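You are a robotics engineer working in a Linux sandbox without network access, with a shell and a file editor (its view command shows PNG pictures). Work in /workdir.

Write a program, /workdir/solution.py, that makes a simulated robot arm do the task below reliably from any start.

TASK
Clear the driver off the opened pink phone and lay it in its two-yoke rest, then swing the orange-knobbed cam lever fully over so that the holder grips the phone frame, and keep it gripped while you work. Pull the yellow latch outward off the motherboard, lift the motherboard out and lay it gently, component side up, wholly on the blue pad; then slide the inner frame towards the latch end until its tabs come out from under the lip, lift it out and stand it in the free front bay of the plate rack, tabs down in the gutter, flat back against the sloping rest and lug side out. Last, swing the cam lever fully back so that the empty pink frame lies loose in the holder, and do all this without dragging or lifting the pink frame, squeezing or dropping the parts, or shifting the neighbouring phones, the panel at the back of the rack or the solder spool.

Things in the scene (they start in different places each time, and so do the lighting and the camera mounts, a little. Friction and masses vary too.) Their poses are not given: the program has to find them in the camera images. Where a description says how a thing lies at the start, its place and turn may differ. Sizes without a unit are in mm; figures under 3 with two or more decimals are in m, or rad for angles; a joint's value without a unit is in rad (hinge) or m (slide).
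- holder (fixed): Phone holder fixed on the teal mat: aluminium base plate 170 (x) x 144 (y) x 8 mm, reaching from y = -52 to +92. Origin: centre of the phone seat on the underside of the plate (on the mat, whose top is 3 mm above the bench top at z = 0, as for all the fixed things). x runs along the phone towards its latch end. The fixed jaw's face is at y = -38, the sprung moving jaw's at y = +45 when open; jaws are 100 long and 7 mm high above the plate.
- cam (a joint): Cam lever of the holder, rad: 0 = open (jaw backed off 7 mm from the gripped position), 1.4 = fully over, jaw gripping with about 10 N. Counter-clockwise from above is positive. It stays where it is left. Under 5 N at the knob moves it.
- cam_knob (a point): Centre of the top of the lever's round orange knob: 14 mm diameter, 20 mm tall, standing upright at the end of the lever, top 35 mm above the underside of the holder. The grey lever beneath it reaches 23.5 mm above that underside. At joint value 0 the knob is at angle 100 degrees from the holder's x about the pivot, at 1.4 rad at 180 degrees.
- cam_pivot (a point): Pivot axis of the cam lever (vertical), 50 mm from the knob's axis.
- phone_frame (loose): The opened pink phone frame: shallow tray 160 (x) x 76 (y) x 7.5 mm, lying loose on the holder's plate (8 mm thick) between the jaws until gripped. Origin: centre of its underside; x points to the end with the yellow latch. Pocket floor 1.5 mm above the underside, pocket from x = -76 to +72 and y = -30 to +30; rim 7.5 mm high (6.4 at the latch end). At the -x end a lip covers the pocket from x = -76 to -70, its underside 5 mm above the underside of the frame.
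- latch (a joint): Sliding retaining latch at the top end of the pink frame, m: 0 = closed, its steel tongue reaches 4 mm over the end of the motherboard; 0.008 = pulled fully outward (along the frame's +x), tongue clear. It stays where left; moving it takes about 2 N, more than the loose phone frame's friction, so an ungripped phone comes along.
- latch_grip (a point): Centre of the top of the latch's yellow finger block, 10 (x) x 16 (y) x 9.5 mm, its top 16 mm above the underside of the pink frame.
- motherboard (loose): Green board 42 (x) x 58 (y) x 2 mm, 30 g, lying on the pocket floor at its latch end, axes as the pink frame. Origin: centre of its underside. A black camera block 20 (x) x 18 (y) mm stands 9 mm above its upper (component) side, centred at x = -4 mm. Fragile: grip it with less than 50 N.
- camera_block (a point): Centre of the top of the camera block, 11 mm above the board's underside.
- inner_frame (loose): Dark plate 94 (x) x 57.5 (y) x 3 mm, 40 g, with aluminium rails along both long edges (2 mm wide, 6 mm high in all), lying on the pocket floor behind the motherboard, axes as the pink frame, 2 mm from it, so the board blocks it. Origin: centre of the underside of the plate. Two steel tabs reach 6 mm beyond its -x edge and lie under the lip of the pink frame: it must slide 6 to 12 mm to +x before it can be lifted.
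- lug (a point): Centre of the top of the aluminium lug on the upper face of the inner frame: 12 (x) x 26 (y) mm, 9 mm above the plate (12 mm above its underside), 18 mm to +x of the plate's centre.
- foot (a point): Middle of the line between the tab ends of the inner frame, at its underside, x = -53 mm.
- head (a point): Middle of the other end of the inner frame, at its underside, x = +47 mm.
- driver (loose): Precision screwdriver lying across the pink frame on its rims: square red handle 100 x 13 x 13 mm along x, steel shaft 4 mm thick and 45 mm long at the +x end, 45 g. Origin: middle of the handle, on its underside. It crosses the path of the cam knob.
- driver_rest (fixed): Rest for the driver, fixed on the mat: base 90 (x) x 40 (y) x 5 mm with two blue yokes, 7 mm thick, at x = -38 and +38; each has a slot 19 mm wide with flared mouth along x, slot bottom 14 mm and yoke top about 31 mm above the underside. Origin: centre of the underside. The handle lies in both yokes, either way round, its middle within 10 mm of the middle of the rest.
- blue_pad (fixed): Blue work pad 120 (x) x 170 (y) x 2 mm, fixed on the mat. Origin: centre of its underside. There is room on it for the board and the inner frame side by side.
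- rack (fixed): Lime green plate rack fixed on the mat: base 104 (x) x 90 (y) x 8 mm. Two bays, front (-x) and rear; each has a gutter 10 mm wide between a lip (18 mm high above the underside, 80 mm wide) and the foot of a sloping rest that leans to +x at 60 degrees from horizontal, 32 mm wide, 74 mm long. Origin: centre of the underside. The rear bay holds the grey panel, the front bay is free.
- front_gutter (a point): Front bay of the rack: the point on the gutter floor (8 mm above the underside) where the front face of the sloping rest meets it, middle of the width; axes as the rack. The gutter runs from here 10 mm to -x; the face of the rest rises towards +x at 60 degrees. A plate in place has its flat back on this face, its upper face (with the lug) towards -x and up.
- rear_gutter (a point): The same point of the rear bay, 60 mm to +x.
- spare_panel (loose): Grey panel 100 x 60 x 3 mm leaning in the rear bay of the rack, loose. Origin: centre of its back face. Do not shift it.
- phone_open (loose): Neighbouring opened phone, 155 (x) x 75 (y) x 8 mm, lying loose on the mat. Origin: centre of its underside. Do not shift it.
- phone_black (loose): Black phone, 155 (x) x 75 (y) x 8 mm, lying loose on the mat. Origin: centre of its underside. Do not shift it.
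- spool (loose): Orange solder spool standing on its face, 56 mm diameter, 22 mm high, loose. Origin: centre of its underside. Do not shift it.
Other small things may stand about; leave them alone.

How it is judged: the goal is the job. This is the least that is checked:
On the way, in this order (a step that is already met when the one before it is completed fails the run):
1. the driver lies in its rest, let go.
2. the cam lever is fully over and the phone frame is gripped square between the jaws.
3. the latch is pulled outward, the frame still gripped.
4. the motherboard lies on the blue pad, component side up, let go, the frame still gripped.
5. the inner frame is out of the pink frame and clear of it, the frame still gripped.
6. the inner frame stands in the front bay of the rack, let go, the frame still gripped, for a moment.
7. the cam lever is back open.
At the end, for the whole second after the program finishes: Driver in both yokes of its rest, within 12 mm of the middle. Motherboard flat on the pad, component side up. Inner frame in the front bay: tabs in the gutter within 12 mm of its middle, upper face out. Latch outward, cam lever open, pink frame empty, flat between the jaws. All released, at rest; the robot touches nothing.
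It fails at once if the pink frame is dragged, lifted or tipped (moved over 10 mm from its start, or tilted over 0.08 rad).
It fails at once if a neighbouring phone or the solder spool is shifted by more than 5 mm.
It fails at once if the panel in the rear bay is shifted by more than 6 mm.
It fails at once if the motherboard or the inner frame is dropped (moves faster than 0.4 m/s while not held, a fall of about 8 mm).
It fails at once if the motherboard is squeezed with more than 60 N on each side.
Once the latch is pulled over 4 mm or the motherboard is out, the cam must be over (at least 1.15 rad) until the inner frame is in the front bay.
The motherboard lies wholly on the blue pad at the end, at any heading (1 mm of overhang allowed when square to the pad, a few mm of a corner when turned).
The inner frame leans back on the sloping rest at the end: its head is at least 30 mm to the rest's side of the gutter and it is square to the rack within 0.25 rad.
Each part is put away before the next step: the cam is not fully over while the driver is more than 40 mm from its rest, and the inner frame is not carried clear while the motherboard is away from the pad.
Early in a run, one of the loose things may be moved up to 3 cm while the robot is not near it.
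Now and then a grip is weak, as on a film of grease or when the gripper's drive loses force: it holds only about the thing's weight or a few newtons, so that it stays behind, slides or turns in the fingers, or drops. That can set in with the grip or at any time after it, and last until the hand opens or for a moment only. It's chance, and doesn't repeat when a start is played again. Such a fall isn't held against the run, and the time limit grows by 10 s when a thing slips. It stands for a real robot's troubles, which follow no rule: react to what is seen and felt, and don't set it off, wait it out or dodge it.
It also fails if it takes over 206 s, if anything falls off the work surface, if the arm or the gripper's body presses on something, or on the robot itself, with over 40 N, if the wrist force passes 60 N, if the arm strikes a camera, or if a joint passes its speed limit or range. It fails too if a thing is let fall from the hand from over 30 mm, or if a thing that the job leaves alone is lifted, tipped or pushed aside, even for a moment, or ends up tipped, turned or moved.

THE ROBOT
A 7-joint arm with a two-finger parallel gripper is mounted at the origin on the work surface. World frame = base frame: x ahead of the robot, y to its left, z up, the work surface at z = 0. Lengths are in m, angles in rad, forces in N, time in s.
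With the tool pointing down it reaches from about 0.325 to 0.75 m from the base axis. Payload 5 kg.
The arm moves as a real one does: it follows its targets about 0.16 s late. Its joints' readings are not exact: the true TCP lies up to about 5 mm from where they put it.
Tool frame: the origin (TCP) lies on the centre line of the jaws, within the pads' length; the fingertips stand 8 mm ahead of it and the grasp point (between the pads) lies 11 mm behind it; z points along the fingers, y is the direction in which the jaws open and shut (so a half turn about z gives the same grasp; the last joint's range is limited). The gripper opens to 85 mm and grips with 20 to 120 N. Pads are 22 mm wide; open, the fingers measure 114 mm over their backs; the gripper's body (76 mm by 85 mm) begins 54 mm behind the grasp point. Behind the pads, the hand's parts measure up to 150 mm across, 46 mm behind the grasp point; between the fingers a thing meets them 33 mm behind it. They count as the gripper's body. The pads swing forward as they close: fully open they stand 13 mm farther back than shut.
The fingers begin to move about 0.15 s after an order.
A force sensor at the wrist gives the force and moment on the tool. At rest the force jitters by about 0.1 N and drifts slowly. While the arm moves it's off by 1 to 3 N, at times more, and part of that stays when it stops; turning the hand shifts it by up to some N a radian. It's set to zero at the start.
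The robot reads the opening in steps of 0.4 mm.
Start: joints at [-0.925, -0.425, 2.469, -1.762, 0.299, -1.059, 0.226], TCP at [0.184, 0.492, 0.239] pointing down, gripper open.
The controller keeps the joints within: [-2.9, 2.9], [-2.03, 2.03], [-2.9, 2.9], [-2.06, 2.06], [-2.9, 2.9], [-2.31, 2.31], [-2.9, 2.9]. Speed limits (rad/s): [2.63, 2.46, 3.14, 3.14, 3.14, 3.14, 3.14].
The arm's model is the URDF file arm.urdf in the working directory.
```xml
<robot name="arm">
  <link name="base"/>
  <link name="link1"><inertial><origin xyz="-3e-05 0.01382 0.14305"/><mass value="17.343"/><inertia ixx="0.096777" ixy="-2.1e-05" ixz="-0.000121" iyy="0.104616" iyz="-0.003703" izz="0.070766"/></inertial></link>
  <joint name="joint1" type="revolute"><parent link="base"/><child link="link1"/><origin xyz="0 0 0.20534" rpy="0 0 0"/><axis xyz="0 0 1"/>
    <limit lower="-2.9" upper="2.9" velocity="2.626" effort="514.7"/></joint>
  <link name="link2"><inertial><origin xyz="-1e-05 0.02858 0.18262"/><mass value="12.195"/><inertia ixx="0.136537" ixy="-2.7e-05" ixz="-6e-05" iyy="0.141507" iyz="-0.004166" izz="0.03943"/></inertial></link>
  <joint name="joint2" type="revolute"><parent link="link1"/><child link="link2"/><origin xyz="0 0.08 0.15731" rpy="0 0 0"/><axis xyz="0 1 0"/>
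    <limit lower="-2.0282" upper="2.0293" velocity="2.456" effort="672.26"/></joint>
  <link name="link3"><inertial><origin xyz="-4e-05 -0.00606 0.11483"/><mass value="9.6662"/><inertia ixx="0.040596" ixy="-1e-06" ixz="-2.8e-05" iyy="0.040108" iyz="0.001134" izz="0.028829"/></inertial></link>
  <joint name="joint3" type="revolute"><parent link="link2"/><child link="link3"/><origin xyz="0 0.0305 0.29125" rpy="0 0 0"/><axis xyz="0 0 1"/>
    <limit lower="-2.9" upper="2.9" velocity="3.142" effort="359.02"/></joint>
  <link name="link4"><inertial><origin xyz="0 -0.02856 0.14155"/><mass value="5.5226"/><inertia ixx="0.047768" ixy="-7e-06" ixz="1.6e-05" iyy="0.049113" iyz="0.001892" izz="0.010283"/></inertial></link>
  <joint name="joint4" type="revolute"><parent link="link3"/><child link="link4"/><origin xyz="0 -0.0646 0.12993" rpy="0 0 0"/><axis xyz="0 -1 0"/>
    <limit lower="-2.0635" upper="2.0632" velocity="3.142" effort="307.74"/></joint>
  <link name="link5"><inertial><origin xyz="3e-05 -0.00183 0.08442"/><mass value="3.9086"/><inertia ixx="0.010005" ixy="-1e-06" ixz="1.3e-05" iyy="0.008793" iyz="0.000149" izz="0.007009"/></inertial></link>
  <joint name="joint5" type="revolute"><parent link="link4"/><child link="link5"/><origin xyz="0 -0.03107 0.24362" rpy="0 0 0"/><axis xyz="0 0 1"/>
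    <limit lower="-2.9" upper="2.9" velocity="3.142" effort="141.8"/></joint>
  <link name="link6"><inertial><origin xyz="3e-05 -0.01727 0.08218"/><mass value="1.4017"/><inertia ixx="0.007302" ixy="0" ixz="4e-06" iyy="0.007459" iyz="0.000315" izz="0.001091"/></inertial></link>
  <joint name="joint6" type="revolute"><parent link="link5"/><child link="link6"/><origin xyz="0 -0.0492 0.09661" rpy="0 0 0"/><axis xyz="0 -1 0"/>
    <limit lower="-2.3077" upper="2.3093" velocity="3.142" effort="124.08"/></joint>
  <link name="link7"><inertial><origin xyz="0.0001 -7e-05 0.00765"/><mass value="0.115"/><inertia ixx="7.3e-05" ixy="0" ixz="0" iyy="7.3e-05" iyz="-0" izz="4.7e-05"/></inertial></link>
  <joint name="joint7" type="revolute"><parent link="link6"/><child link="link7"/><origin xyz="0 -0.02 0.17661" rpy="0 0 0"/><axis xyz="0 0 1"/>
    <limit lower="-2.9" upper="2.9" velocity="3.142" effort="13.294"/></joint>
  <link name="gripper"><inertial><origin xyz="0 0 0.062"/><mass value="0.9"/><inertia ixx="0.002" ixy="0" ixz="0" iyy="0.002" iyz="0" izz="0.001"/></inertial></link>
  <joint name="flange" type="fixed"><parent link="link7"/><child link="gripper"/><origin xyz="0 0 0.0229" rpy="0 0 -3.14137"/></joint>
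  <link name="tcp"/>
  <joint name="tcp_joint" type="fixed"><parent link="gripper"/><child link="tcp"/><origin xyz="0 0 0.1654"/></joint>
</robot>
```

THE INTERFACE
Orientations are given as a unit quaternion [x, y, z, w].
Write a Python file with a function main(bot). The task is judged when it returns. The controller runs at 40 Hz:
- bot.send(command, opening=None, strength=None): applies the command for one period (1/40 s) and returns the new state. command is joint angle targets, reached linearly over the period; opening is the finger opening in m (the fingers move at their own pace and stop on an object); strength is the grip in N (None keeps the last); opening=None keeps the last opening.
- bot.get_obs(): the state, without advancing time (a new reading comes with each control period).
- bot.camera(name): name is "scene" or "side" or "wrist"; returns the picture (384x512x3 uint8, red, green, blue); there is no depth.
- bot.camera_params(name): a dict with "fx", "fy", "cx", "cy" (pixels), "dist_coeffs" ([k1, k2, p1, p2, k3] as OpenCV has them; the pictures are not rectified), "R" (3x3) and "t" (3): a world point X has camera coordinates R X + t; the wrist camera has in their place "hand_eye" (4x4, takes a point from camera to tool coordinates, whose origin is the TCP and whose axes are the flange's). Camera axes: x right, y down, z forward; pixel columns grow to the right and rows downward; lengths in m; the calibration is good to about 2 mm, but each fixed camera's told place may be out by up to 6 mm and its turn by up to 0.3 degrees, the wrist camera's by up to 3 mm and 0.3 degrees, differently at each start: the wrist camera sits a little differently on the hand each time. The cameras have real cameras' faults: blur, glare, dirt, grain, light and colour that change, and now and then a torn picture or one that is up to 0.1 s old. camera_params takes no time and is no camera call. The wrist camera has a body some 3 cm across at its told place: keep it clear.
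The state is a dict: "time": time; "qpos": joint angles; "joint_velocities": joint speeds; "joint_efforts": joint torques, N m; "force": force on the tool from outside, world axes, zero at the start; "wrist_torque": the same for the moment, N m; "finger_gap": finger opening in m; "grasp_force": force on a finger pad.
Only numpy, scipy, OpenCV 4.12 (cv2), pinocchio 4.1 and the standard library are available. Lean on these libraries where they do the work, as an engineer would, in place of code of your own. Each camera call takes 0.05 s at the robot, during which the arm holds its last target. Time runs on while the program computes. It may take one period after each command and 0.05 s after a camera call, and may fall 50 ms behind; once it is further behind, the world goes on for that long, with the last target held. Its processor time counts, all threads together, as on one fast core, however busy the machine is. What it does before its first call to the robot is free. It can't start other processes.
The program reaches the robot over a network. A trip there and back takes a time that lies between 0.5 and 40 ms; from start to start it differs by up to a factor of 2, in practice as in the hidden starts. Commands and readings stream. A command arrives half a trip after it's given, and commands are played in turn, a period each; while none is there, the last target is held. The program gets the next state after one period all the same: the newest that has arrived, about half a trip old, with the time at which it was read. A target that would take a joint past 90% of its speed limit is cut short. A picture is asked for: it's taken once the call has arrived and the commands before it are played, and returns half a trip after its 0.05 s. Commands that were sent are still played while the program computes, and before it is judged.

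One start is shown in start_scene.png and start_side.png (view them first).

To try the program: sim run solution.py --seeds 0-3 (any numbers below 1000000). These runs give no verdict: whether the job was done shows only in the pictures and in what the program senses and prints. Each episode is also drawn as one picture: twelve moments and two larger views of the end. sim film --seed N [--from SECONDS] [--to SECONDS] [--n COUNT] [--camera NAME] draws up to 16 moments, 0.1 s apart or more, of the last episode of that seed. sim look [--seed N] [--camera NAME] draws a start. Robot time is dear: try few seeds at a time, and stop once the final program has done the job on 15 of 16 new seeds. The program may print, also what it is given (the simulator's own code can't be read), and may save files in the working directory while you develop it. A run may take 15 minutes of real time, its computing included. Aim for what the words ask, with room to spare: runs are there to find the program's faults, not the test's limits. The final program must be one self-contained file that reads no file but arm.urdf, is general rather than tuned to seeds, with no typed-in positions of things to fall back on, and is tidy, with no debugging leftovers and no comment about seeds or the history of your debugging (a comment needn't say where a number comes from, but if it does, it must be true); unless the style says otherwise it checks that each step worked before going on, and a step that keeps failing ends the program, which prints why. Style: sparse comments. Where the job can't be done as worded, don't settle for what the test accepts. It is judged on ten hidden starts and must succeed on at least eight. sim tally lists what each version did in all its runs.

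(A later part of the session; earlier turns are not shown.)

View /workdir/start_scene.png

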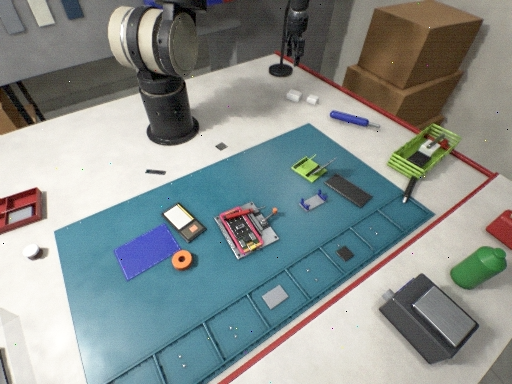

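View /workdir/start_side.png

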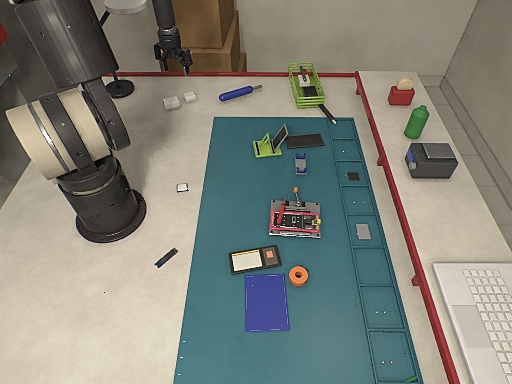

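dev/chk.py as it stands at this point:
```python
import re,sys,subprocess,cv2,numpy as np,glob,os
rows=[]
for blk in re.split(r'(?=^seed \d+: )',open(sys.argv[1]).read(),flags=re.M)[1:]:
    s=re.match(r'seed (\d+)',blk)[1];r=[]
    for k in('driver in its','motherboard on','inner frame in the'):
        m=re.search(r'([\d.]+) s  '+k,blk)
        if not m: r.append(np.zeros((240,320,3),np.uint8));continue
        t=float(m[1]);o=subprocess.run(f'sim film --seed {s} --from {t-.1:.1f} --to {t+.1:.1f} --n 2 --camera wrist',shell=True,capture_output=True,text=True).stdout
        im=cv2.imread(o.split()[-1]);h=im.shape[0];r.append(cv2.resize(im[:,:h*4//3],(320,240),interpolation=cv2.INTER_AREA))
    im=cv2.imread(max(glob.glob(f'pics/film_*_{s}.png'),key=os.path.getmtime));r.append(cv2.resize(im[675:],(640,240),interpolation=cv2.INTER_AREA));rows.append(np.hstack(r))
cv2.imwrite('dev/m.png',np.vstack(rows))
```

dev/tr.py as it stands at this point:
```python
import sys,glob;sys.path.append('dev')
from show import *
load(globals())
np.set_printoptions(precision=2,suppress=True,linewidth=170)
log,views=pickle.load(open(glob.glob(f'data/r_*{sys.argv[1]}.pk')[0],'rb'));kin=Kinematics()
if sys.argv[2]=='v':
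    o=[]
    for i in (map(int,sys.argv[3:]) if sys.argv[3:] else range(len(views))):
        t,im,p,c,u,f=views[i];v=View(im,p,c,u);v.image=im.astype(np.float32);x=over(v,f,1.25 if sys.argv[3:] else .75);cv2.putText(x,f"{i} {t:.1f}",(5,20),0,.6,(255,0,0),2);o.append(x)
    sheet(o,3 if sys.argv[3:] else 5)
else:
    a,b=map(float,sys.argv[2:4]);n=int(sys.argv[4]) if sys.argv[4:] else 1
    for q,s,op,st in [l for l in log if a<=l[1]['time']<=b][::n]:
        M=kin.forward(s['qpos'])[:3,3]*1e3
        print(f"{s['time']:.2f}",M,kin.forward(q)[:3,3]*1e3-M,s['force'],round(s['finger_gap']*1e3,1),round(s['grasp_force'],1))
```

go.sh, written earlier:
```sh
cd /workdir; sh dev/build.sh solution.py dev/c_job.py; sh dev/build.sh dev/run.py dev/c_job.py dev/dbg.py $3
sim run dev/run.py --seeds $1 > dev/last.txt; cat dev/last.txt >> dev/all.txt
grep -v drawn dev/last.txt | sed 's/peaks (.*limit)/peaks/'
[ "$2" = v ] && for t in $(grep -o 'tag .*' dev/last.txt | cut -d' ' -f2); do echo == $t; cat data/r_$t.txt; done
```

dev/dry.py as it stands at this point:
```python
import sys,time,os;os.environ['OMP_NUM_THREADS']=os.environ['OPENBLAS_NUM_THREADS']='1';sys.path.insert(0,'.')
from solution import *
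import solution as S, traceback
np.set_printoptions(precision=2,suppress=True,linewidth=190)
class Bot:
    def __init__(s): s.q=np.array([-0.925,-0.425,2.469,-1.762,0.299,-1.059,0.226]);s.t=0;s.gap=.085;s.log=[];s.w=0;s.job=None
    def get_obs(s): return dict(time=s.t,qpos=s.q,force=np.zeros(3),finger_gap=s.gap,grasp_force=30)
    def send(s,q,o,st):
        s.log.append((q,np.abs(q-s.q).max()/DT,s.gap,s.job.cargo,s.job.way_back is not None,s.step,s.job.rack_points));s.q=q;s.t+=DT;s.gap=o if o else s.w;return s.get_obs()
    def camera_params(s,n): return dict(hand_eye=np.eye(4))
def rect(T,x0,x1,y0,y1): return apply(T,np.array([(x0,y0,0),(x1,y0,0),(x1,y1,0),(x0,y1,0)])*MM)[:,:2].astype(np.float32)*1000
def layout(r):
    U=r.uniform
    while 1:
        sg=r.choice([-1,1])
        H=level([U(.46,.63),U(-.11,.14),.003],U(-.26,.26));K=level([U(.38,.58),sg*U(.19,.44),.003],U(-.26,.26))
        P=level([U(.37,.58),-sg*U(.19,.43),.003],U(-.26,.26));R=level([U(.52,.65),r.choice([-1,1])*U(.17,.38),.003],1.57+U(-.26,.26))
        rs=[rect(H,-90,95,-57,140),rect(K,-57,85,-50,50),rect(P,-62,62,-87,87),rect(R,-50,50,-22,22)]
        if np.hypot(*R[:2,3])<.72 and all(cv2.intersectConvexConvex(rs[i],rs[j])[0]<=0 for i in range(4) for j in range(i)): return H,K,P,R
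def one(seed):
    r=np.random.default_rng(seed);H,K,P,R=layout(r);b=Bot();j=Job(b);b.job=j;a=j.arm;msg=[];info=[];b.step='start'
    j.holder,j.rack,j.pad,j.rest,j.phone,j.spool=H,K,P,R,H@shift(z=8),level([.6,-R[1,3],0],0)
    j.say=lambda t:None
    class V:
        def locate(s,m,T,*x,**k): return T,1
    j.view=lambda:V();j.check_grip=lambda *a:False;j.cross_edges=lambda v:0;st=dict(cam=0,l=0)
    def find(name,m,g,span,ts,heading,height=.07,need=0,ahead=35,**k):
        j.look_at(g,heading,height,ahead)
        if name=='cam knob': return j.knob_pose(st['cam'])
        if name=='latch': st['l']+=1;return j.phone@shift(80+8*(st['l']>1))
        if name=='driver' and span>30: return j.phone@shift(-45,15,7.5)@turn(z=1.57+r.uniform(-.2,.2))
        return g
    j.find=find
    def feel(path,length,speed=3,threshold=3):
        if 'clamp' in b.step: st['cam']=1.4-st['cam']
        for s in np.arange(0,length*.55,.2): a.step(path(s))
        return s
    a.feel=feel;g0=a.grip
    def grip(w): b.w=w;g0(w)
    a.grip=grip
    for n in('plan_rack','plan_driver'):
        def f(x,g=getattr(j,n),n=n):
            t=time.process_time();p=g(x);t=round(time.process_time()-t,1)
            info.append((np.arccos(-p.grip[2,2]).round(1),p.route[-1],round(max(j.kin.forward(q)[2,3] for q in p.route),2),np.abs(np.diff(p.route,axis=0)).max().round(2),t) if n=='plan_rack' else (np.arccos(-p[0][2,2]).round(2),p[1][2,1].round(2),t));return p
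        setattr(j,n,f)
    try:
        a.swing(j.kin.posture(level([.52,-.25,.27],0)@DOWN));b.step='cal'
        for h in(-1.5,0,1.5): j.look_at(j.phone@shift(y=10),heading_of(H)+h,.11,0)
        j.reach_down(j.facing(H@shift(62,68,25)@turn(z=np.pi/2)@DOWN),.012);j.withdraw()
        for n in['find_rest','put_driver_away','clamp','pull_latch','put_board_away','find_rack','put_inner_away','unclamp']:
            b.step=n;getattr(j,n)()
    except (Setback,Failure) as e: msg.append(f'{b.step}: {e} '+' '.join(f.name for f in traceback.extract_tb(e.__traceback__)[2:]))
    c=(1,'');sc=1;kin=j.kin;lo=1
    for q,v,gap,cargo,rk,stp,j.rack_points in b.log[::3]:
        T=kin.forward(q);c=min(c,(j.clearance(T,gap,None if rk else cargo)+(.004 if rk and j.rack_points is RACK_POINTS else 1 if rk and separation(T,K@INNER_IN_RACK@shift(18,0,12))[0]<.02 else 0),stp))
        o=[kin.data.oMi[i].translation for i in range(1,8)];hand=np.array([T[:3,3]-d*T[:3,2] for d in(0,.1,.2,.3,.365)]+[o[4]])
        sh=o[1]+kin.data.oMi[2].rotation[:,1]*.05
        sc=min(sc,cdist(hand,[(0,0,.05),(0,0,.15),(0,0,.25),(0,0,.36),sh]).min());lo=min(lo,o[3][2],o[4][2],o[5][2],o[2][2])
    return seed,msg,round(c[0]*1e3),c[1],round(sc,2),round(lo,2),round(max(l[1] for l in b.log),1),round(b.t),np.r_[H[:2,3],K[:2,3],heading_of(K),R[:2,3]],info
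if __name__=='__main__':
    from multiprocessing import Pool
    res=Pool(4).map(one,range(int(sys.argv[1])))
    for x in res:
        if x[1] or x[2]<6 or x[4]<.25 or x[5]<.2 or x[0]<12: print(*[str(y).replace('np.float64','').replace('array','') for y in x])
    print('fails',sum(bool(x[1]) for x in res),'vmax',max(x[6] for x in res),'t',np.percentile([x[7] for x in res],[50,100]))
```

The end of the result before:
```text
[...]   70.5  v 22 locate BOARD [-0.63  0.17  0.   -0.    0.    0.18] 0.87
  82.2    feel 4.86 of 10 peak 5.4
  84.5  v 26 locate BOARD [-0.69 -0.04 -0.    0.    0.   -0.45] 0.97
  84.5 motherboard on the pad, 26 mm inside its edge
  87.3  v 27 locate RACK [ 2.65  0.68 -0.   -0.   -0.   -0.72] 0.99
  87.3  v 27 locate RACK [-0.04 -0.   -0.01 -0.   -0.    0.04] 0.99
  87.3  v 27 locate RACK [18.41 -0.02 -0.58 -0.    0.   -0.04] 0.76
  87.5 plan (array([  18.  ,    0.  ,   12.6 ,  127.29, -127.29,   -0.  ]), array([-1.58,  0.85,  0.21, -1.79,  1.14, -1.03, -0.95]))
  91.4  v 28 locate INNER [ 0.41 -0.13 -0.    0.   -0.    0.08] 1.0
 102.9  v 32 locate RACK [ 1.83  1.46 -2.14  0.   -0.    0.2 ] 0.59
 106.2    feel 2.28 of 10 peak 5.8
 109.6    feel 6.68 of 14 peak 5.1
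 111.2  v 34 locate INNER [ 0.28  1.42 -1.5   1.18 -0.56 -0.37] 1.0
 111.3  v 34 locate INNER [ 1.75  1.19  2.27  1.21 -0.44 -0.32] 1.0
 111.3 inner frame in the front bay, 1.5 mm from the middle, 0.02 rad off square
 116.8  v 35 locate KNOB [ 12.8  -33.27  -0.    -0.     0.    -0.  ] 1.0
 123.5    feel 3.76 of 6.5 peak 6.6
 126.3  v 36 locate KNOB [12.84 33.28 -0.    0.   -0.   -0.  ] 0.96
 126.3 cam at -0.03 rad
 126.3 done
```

```bash
cd /workdir && sed -i 's/def locate(s,m,T,\*x,\*\*k): return T,1/def locate(s,m,T,*x,**k): return T,(.7 if m is RACK and T[0,0]<0 else 1)/; s/b.step=.cal.$/b.step="cal";j.find_rack(.17);j.look_at(P,0,.18,25)/' dev/dry.py && python3 dev/dry.py 300 | cut -c1-190 | tail -n +13; awk 'length>120' solution.py | wc -l; sim run solution.py --seeds 220-225 | tee dev/f3.txt | grep -v drawn | sed 's/peaks (.*limit)/peaks/'; python3 dev/chk.py dev/f3.txt
```

```text
fails 0 vmax 1.9 t [81. 90.]
0
seed 220: ran (140.77 s, 1.47 s of it while the program computed)
  peaks: {'wrist_N': 17.74, 'joint_speed': 0.59}
  printed:
      32.3 s  driver: the grip is weak
      57.4 s  driver in its rest, 0.4 mm from the middle
      71.0 s  cam at 1.41 rad
      83.2 s  latch pulled from -0.5 to 8.2 mm
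      99.0 s  motherboard on the pad, 26 mm inside its edge
     123.6 s  inner frame in the front bay, 1.5 mm from the middle, 0.02 rad off square
     139.3 s  cam at -0.03 rad
     139.3 s  done
seed 221: ran (188.32 s, 1.76 s of it while the program computed)
  peaks: {'wrist_N': 37.1, 'joint_speed': 0.59}
  printed:
      42.3 s  driver in its rest, 0.3 mm from the middle
      55.9 s  cam at 1.42 rad
      68.0 s  latch pulled from -0.3 to 8.5 mm
      83.6 s  motherboard on the pad, 26 mm inside its edge
     102.2 s  inner frame: the hand ran into something
     137.5 s  inner frame: the hand ran into something
     170.5 s  inner frame in the front bay, 0.9 mm from the middle, 0.02 rad off square
     186.8 s  cam at -0.05 rad
     186.8 s  done
seed 222: ran (130.63 s, 1.35 s of it while the program computed)
  peaks: {'wrist_N': 14.49, 'joint_speed': 0.59}
  printed:
      42.7 s  driver in its rest, 0.4 mm from the middle
      58.0 s  cam at 1.42 rad
      71.4 s  latch pulled from 0.0 to 8.2 mm
      87.9 s  motherboard on the pad, 26 mm inside its edge
     113.2 s  inner frame in the front bay, 2.1 mm from the middle, 0.03 rad off square
     129.2 s  cam at -0.05 rad
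     129.2 s  done
seed 223: ran (124.97 s, 1.38 s of it while the program computed)
  peaks: {'wrist_N': 17.78, 'joint_speed': 0.59}
  printed:
      41.9 s  driver in its rest, 0.3 mm from the middle
      55.0 s  cam at 1.42 rad
      67.1 s  latch pulled from -0.5 to 7.9 mm
      82.9 s  motherboard on the pad, 26 mm inside its edge
     107.9 s  inner frame in the front bay, 1.5 mm from the middle, 0.01 rad off square
     123.5 s  cam at -0.04 rad
     123.5 s  done
seed 224: ran (123.95 s, 1.3 s of it while the program computed)
  peaks: {'wrist_N': 19.92, 'joint_speed': 0.59}
  printed:
      43.5 s  driver in its rest, 0.2 mm from the middle
      55.8 s  cam at 1.42 rad
      67.8 s  latch pulled from -0.3 to 8.2 mm
      83.4 s  motherboard on the pad, 26 mm inside its edge
     107.0 s  inner frame in the front bay, 1.8 mm from the middle, 0.01 rad off square
     122.5 s  cam at -0.05 rad
     122.5 s  done
seed 225: ran (132.87 s, 1.69 s of it while the program computed)
  peaks: {'wrist_N': 16.43, 'joint_speed': 0.59}
  printed:
      32.8 s  driver: the grip is weak
      47.4 s  driver in its rest, 0.1 mm from the middle
      61.1 s  cam at 1.42 rad
      73.5 s  latch pulled from -0.1 to 8.4 mm
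      89.4 s  motherboard on the pad, 26 mm inside its edge
     115.0 s  inner frame in the front bay, 2.4 mm from the middle, 0.04 rad off square
     131.4 s  cam at -0.04 rad
     131.4 s  done
6 run
```

```bash
cd /workdir && sim film --seed 221 --from 96 --to 105 --n 16 --camera wrist; sh dev/go.sh 221 v | cut -c1-170 | awk '$1+0>84 || !($1+0)'
```

```text
picture: /workdir/pics/part_56_221.png
seed 221: ran (196.33 s, 2.64 s of it while the program computed)
  peaks: {'wrist_N': 37.78, 'joint_speed': 0.59}
  printed:
     101.3 s  inner frame: the hand ran into something
     128.2 s  inner frame: the grip is weak
     145.3 s  inner frame: the hand ran into something
     178.2 s  inner frame in the front bay, 0.9 mm from the middle, 0.02 rad off square
     194.6 s  cam at -0.05 rad
     194.6 s  done
    tag 63_0_52148 weak [128]
== 63_0_52148
  85.3  v 27 locate RACK [ 0.39 -0.84  0.   -0.   -0.   -0.27] 1.0
  85.3  v 27 locate RACK [ 0.21 -0.    0.62 -0.   -0.   -0.  ] 1.0
  85.4  v 27 locate RACK [-0.97 -0.07  0.88  0.   -0.   -0.04] 0.5
  85.5 plan (array([  18.  ,    0.36,   14.62, -121.26,  121.26,   12.17]), array([-1.19,  0.92, -0.24, -1.95,  1.53, -1.24, -1.14]))
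  88.2  v 28 locate INNER [ 1.35 -0.3  -0.    0.   -0.   -0.22] 1.0
  90.7    grip 11.1 22.5 [-0.52  0.08  6.16] 7.0
  91.0  v 29 cross 30 3 22
  92.5  v 30 cross 31 29 23
  93.8  v 31 cross 28 26 31
  99.6  v 32 locate RACK [ 4.1   3.78 -6.85  0.    0.   -0.32] 0.66
  99.9  v 33 cross 33 26 31
 101.3 inner frame: the hand ran into something
 116.7    feel 11.11 of 16 peak 16.9
 119.6  v 34 locate INNER [ -0.85  -0.58  -1.05   0.51   1.31 179.45] 1.0
 119.8  v 34 locate INNER [ -0.84  -0.51 -16.81   0.64   1.04 179.42] 1.0
 123.0 plan (array([  18.  ,    0.7 ,   16.24, -114.69,  114.69,   23.25]), array([-1.35,  0.91,  0.04, -1.82,  1.22, -1.17, -0.9 ]))
 127.7    feel None of 14 peak 0.6
 128.1    grip 11.1 22.0 [-0.85  0.92  4.08] 6.4
 128.4  v 37 cross 35 23 6
 128.4 inner frame: the grip is weak
 131.4  v 38 locate INNER [ 1.18  0.02 -0.    0.   -0.   -0.11] 1.0
 131.6 plan (array([  18.  ,    0.7 ,   16.24, -114.69,  114.69,   23.25]), array([-1.35,  0.91,  0.04, -1.82,  1.22, -1.17, -0.9 ]))
 136.3    feel None of 14 peak 0.6
 136.7    grip 11.1 22.2 [-0.88  1.64  6.16] 7.2
 137.0  v 39 cross 35 35 22
 138.0  v 40 cross 35 34 31
 143.8  v 41 locate RACK [-0.    2.95 -1.52 -0.    0.    0.06] 0.69
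 144.1  v 42 cross 35 33 31
 145.3 inner frame: the hand ran into something
 156.3    feel 10.52 of 16 peak 10.4
 159.3  v 43 locate INNER [-1.86 -9.69  0.   -0.    0.    0.46] 1.0
 159.4 plan (array([  18.  ,    0.7 ,   16.24, -114.69,  114.69,   23.25]), array([-1.35,  0.91,  0.04, -1.82,  1.23, -1.16, -0.9 ]))
 164.2    feel None of 14 peak 0.7
 164.6    grip 11.1 22.3 [-0.4   0.35  3.98] 4.1
 164.8  v 44 cross 35 11 22
 166.2  v 45 cross 35 34 32
 171.9  v 46 locate RACK [ 0.08 -0.26  0.01  0.    0.    0.06] 0.66
 172.2  v 47 cross 35 25 32
 174.9    feel -0.49 of 10 peak 7.3
 176.7    feel 2.83 of 14 peak 4.2
 178.4  v 48 locate INNER [ 0.38  0.56  0.6  -0.34  0.95 -0.39] 0.97
 178.5  v 48 locate INNER [ 5.66  0.5   7.06 -0.3   0.99 -0.39] 0.98
 178.5 inner frame in the front bay, 0.9 mm from the middle, 0.02 rad off square
 184.6  v 49 locate KNOB [ 13.15 -32.33  -0.    -0.     0.    -0.  ] 1.0
 192.1    feel 4.56 of 6.5 peak 7.8
 194.8  v 50 locate KNOB [12.66 34.61 -0.    0.    0.    0.  ] 1.0
 194.8 cam at -0.05 rad
 194.8 done
```

```bash
cd /workdir && python3 dev/tr.py 52148 100 101.6 2; python3 dev/tr.py 52148 144.6 145.5 2; python3 dev/tr.py 52148 v 32 41 46 47 48 27; head -30 data/r_*52148.txt | cut -c1-150; for f in data/r_*.txt; do echo $f; grep -A7 "locate RACK" $f | awk '$1>90' | grep -e RACK -e "of 10" -e "of 14" | tail -3; done
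```

View /workdir/dev/m.png

```text
100.02 [ 390.43 -282.6   118.9 ] [ 0.51  0.06 -0.81] [ 0.79  6.62 -0.4 ] 10.7 31.5
100.07 [ 390.49 -282.7   118.89] [ 1.2   0.3  -1.98] [ 0.78  6.53 -0.41] 10.7 31.5
100.12 [ 390.61 -282.9   118.79] [ 2.19  0.7  -3.66] [ 0.88  6.72 -0.24] 10.7 31.5
100.17 [ 390.9  -283.18  118.47] [ 3.36  1.25 -5.64] [ 1.06  6.76 -0.02] 10.7 31.5
100.22 [ 391.44 -283.51  117.47] [ 4.52  1.9  -7.36] [0.25 6.58 0.22] 10.7 31.5
100.27 [ 392.41 -283.68  115.8 ] [ 5.42  2.41 -8.65] [ 0.86  6.44 -0.19] 10.7 31.5
100.32 [ 393.85 -283.46  113.62] [ 5.88  2.54 -9.48] [ 0.75  6.39 -0.  ] 10.7 31.5
100.37 [ 395.59 -282.9   110.92] [ 5.94  2.31 -9.64] [0.6  6.62 0.27] 10.7 31.5
100.42 [ 397.45 -282.1   107.78] [ 5.68  1.81 -9.04] [ 0.86  6.24 -0.03] 10.7 31.5
100.47 [ 399.28 -281.18  104.46] [ 5.14  1.13 -7.77] [0.49 6.62 0.65] 10.7 31.5
100.52 [ 400.99 -280.26  101.23] [ 4.36  0.38 -6.01] [ 1.36  6.8  -0.41] 10.7 31.5
100.57 [ 402.47 -279.45   98.35] [ 3.43 -0.33 -4.02] [ 1.45  6.98 -0.01] 10.7 31.5
100.62 [ 403.69 -278.85   96.03] [ 2.46 -0.88 -2.08] [ 1.32  7.08 -0.14] 10.7 31.5
100.67 [ 404.59 -278.53   94.42] [ 1.59 -1.2  -0.53] [ 1.41  7.35 -0.41] 10.7 31.5
100.72 [ 405.19 -278.5    93.56] [ 0.98 -1.23  0.31] [ 0.7   7.24 -0.25] 10.7 31.5
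100.77 [ 405.55 -278.73   93.35] [ 0.56 -0.99  0.4 ] [-0.81  7.73  0.13] 10.7 31.6
100.82 [ 405.69 -279.02   93.46] [ 0.28 -0.69 -0.02] [-1.73  7.8  -0.24] 10.7 31.7
100.87 [ 405.81 -279.38   93.72] [-0.09 -0.32 -0.79] [-1.69  7.99 -0.29] 10.7 31.7
100.92 [ 405.97 -279.69   93.98] [-0.59  0.01 -1.78] [-1.65  7.91 -0.02] 10.7 31.7
100.97 [ 406.09 -279.79   94.04] [-1.13  0.14 -2.76] [-2.31  8.39  0.51] 10.7 31.8
101.02 [ 406.1  -279.78   93.88] [-1.65  0.16 -3.67] [-2.54  8.66  5.06] 10.7 32.1
101.07 [ 405.97 -279.87   93.4 ] [-2.06  0.29 -4.36] [-4.31  8.55 10.16] 10.7 32.5
101.12 [ 405.65 -279.92   92.69] [-2.32  0.37 -4.85] [-6.28  7.74 14.25] 10.7 33.0
101.17 [ 405.2  -279.91   91.82] [-2.41  0.4  -5.14] [-8.37  7.65 17.12] 10.7 33.3
101.22 [ 404.63 -279.88   90.75] [-2.34  0.4  -5.14] [-10.73   7.48  21.67] 10.7 33.8
101.27 [ 404.04 -279.81   89.66] [-0.42  0.25 -1.21] [-13.65   6.9   27.05] 10.7 34.3
101.32 [ 403.51 -279.71   88.71] [1.67 0.04 3.05] [-15.98   6.1   30.94] 10.7 34.8
101.37 [ 403.32 -279.62   88.33] [ 1.85 -0.04  3.44] [-17.88   4.29  31.3 ] 10.7 35.0
101.42 [ 403.48 -279.78   88.64] [1.48 0.12 3.24] [-19.51  11.5   10.91] 10.7 34.1
101.47 [ 403.58 -279.98   89.  ] [0.69 0.37 3.29] [-16.37  10.98   0.02] 10.7 33.2
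101.52 [ 404.07 -280.38   90.09] [-1.08  0.86  2.95] [-11.45   9.29  -0.4 ] 10.7 32.6
101.57 [ 404.48 -280.86   91.3 ] [-3.39  1.45  2.83] [-4.13  8.18 -0.18] 10.7 31.9
144.62 [ 400.63 -277.1    99.94] [ 3.81  0.63 -5.84] [-0.05  6.54 -0.28] 10.3 31.0
144.67 [ 402.01 -276.2    97.26] [ 2.84 -0.19 -3.86] [0.15 6.64 0.02] 10.3 31.0
144.72 [ 403.12 -275.43   95.04] [ 1.87 -0.93 -1.85] [ 0.57  6.95 -0.02] 10.3 31.0
144.77 [ 403.89 -274.95   93.47] [ 1.1  -1.41 -0.29] [0.35 6.93 0.09] 10.3 31.0
144.82 [ 404.36 -274.79   92.69] [ 0.6  -1.57  0.42] [-3.62  6.81  6.68] 10.3 31.7
144.87 [ 404.56 -274.85   92.68] [ 0.3  -1.5   0.22] [-6.94  8.95  7.41] 10.3 32.0
144.92 [ 404.56 -275.02   92.77] [ 0.11 -1.32 -0.28] [-6.6  12.41  3.99] 10.3 31.7
144.97 [ 404.55 -275.28   92.81] [-0.17 -1.04 -0.94] [-6.74 11.91  3.38] 10.3 31.6
145.02 [ 404.54 -275.39   92.8 ] [-0.55 -0.91 -1.75] [-6.5  12.32  3.82] 10.3 31.7
145.07 [ 404.56 -275.35   92.75] [-1.04 -0.92 -2.71] [-7.5  11.33  5.97] 10.3 31.9
145.12 [ 404.57 -275.31   92.58] [-1.58 -0.92 -3.66] [-8.45 11.08 14.57] 10.3 32.4
145.17 [ 404.48 -275.31   92.19] [-2.05 -0.89 -4.46] [-10.4   10.07  20.28] 10.3 32.9
145.22 [ 404.23 -275.33   91.56] [-2.36 -0.84 -5.03] [-12.82   9.11  25.23] 10.3 33.4
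145.27 [ 403.81 -275.34   90.74] [-0.55 -0.91 -1.24] [-15.55   8.98  30.26] 10.3 34.0
145.32 [ 403.37 -275.28   89.95] [ 1.16 -1.06  2.26] [-17.47   7.08  33.65] 10.3 34.4
145.37 [ 403.25 -275.2    89.7 ] [ 1.28 -1.14  2.52] [-18.93   5.22  33.94] 10.3 34.6
145.42 [ 403.34 -275.34   90.01] [ 0.97 -0.98  2.33] [-18.15  10.85  15.18] 10.3 33.5
145.47 [ 403.45 -275.7    90.39] [ 0.15 -0.58  2.36] [-16.54  14.94   2.89] 10.3 32.7
   7.9  v 4 locate RACK [ 4.22  5.7  -0.   -0.   -0.   -3.05] 1.0
   8.0  v 4 locate RACK [-0.58  0.12 -2.36  0.   -0.    0.  ] 1.0
   8.0  v 4 locate RACK [ 0.18 -0.14 -2.    0.    0.   -0.12] 0.51
  10.4  v 5 locate PAD [-6.08  3.46  0.    0.    0.   -0.31] 1.0
  12.5  v 6 locate FULL_PHONE [28.48 13.12 -0.    0.   -0.    6.64] 0.93
  12.8  v 7 locate FULL_PHONE [-0.33  0.13 -2.15  0.07 -0.06 -0.04] 0.92
  12.8  v 7 locate HOLDER [ 1.24 -0.47 -1.59 -0.    0.    0.33] 0.97
  14.9  v 8 locate FULL_PHONE [ 0.87 -0.78 -2.51  0.18 -0.26 -0.13] 0.88
  14.9  v 8 locate HOLDER [ 1.47 -0.38 -0.75  0.    0.    0.38] 0.79
  16.9  v 9 locate FULL_PHONE [ 0.08 -0.27 -1.2   0.05  0.07 -0.03] 0.86
  16.9  v 9 locate HOLDER [ 1.2  -0.97 -1.06 -0.    0.    0.31] 0.97
  18.9  v 10 locate FULL_PHONE [-0.61 -1.23 -1.82 -0.18 -0.1   0.01] 0.9
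  18.9  v 10 locate HOLDER [ 1.6  -0.99 -0.59 -0.   -0.    0.32] 0.82
  24.1    feel 9.05 of 18 peak 16.8
  24.8 cal [-0.31  0.44 -1.88 -0.19  0.29  0.26] 346.3 [638.77   6.97   3.    -0.31  -0.03   6.66] rack [ 407.64 -283.15    0.64   -0.     -0.     -3.
  27.2  v 11 locate REST [ -1.81   6.84   0.74   0.    -0.   -94.55] 0.85
  29.5  v 12 locate DRIVER [-1.38 17.77 -0.    0.   -0.    2.77] 0.97
  31.7    grip 12.3 22.6 [0.04 0.03 0.27] 13.3
  32.0  v 13 cross 17  23
  33.3  v 14 cross 17 17 47
  36.0  v 15 cross 17 17 47
  39.3    feel 4.36 of 7 peak 14.7
  41.5  v 16 locate DRIVER [  -0.41   -0.72   -1.     -0.3     0.   -179.99] 1.0
  41.5 driver in its rest, 0.4 mm from the middle
  45.1  v 17 locate KNOB [11.96 33.88 -0.    0.    0.   -0.  ] 1.0
  52.3    feel 4.28 of 6.5 peak 5.5
  55.2  v 18 locate KNOB [ 13.05 -32.34  -0.    -0.     0.    -0.  ] 1.0
  55.2 cam at 1.42 rad
  56.9  v 19 locate FULL_PHONE [ 0.26 -4.25  0.    0.    0.    0.58] 0.93
  58.4  v 20 locate LATCH [-4.26 -0.67 -0.   -0.    0.    0.  ] 1.0
data/r_48_8_77588.txt
 127.6  v 40 locate RACK [-0.1  -3.33 -3.69 -0.   -0.   -0.36] 0.75
 131.4    feel 3.58 of 10 peak 11.9
 134.8    feel 7.49 of 14 peak 4.5
data/r_49_-2_78918.txt
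 108.8  v 30 locate RACK [-0.95 -1.25 -4.86  0.   -0.   -0.2 ] 0.63
 112.6    feel 3.93 of 10 peak 8.1
 116.8    feel 7.47 of 14 peak 5.9
data/r_50_11_54362.txt
  94.8  v 27 locate RACK [ 0.18 -3.18 -4.65  0.   -0.    0.01] 0.63
  98.4    feel 2.83 of 10 peak 8.7
 102.0    feel 6.04 of 14 peak 5.3
data/r_50_13_56197.txt
 132.3  v 40 locate RACK [-1.4  -1.76 -4.19 -0.   -0.   -0.08] 0.7
 136.6    feel 5.11 of 10 peak 8.0
 140.8    feel 7.77 of 14 peak 5.2
data/r_50_8_10289.txt
  96.8  v 30 locate RACK [ 2.16  2.15 -2.22  0.   -0.   -0.23] 0.68
 100.1    feel 2.26 of 10 peak 7.2
 103.9    feel 6.43 of 14 peak 5.0
data/r_51_4_90764.txt
  93.0  v 27 locate RACK [ 1.89  2.35 -3.06  0.   -0.   -0.34] 0.63
  96.3    feel 2.1 of 10 peak 8.4
  99.1    feel 6.04 of 14 peak 4.8
data/r_53_0_73526.txt
 106.7  v 34 locate RACK [ 1.5   3.44 -4.2  -0.   -0.    0.23] 0.62
 109.9    feel 1.72 of 10 peak 11.2
 113.1    feel 6.88 of 14 peak 4.6
data/r_53_4_74288.txt
 107.2  v 27 locate RACK [ 0.47 -5.47 -6.    0.   -0.    0.05] 0.65
 110.5    feel 2.04 of 10 peak 6.6
 114.1    feel 5.45 of 14 peak 6.2
data/r_54_-7_70396.txt
 128.4  v 40 locate RACK [ 1.29 -3.7  -4.03 -0.   -0.   -0.42] 0.82
 131.7    feel 1.95 of 10 peak 9.4
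 135.9    feel 7.17 of 14 peak 5.3
data/r_55_-4_31711.txt
 144.5  v 45 locate RACK [-0.7  -1.   -2.62  0.   -0.   -0.06] 0.73
 148.5    feel 4.48 of 10 peak 4.8
 151.3    feel 3.02 of 14 peak 6.3
data/r_55_-4_45538.txt
 150.3  v 48 locate RACK [-0.64 -1.15 -2.67  0.   -0.   -0.11] 0.68
 154.2    feel 3.93 of 10 peak 6.4
 158.4    feel 7.38 of 14 peak 5.9
data/r_56_0_44762.txt
  95.0  v 30 locate RACK [ 3.13  1.79 -4.54 -0.   -0.   -0.17] 0.74
  97.9    feel 0.3 of 10 peak 8.4
 100.6    feel 5.51 of 14 peak 4.5
data/r_58_-5_17299.txt
data/r_59_-8_6767.txt
  93.6  v 27 locate RACK [ 2.42  2.27 -2.54  0.   -0.   -0.01] 0.79
  96.9    feel 2.06 of 10 peak 10.0
 100.1    feel 6.82 of 14 peak 4.5
data/r_59_7_8392.txt
  97.6  v 27 locate RACK [-1.06 -2.22 -3.11  0.   -0.   -0.18] 0.69
 101.8    feel 4.9 of 10 peak 7.7
 105.9    feel 7.26 of 14 peak 5.7
data/r_60_-6_74272.txt
 154.2  v 49 locate RACK [ 1.35  1.76 -1.95  0.   -0.   -0.26] 0.73
 157.7    feel 2.68 of 10 peak 8.7
 161.3    feel 7.47 of 14 peak 4.3
data/r_60_-7_27360.txt
 111.1  v 32 locate RACK [-2.11 -0.31 -3.66 -0.   -0.   -0.02] 0.64
 115.7    feel 6.1 of 10 peak 7.8
 120.2    feel 8.04 of 14 peak 6.3
data/r_60_-7_34969.txt
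data/r_60_-7_37720.txt
data/r_60_-7_68933.txt
data/r_61_-4_5629.txt
  96.5  v 30 locate RACK [-0.94 -1.84 -3.25 -0.    0.   -0.17] 0.69
 100.5    feel 4.3 of 10 peak 7.6
 104.5    feel 6.89 of 14 peak 6.3
data/r_61_-5_11517.txt
  95.9  v 30 locate RACK [-0.43 -0.64  1.14 -0.   -0.   -0.54] 0.99
data/r_61_-5_51224.txt
data/r_61_-5_5334.txt
 172.0  v 50 locate RACK [ 1.18  3.7  -4.48 -0.   -0.    0.15] 0.65
 175.3    feel 2.13 of 10 peak 7.4
 179.2    feel 6.89 of 14 peak 6.6
data/r_61_-6_46289.txt
 115.3  v 34 locate RACK [ 1.49  2.47 -2.43 -0.   -0.   -0.07] 0.67
 118.6    feel 2.21 of 10 peak 9.0
 122.5    feel 7.17 of 14 peak 9.3
data/r_61_-6_81689.txt
data/r_62_-7_49190.txt
 189.2  v 55 locate RACK [-0.86 -1.15 -2.79  0.    0.   -0.07] 0.62
 193.1    feel 4.04 of 10 peak 7.5
 197.3    feel 7.82 of 14 peak 5.8
data/r_62_1_62103.txt
 121.0  v 38 locate RACK [-0.59 -1.17 -2.07 -0.    0.   -0.33] 0.67
 125.0    feel 4.22 of 10 peak 6.7
 129.5    feel 8.21 of 14 peak 5.9
data/r_63_0_52148.txt
 171.9  v 46 locate RACK [ 0.08 -0.26  0.01  0.    0.    0.06] 0.66
 174.9    feel -0.49 of 10 peak 7.3
 176.7    feel 2.83 of 14 peak 4.2
data/r_64_-2_40085.txt
 102.9  v 32 locate RACK [ 1.83  1.46 -2.14  0.   -0.    0.2 ] 0.59
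 106.2    feel 2.28 of 10 peak 5.8
 109.6    feel 6.68 of 14 peak 5.1
```

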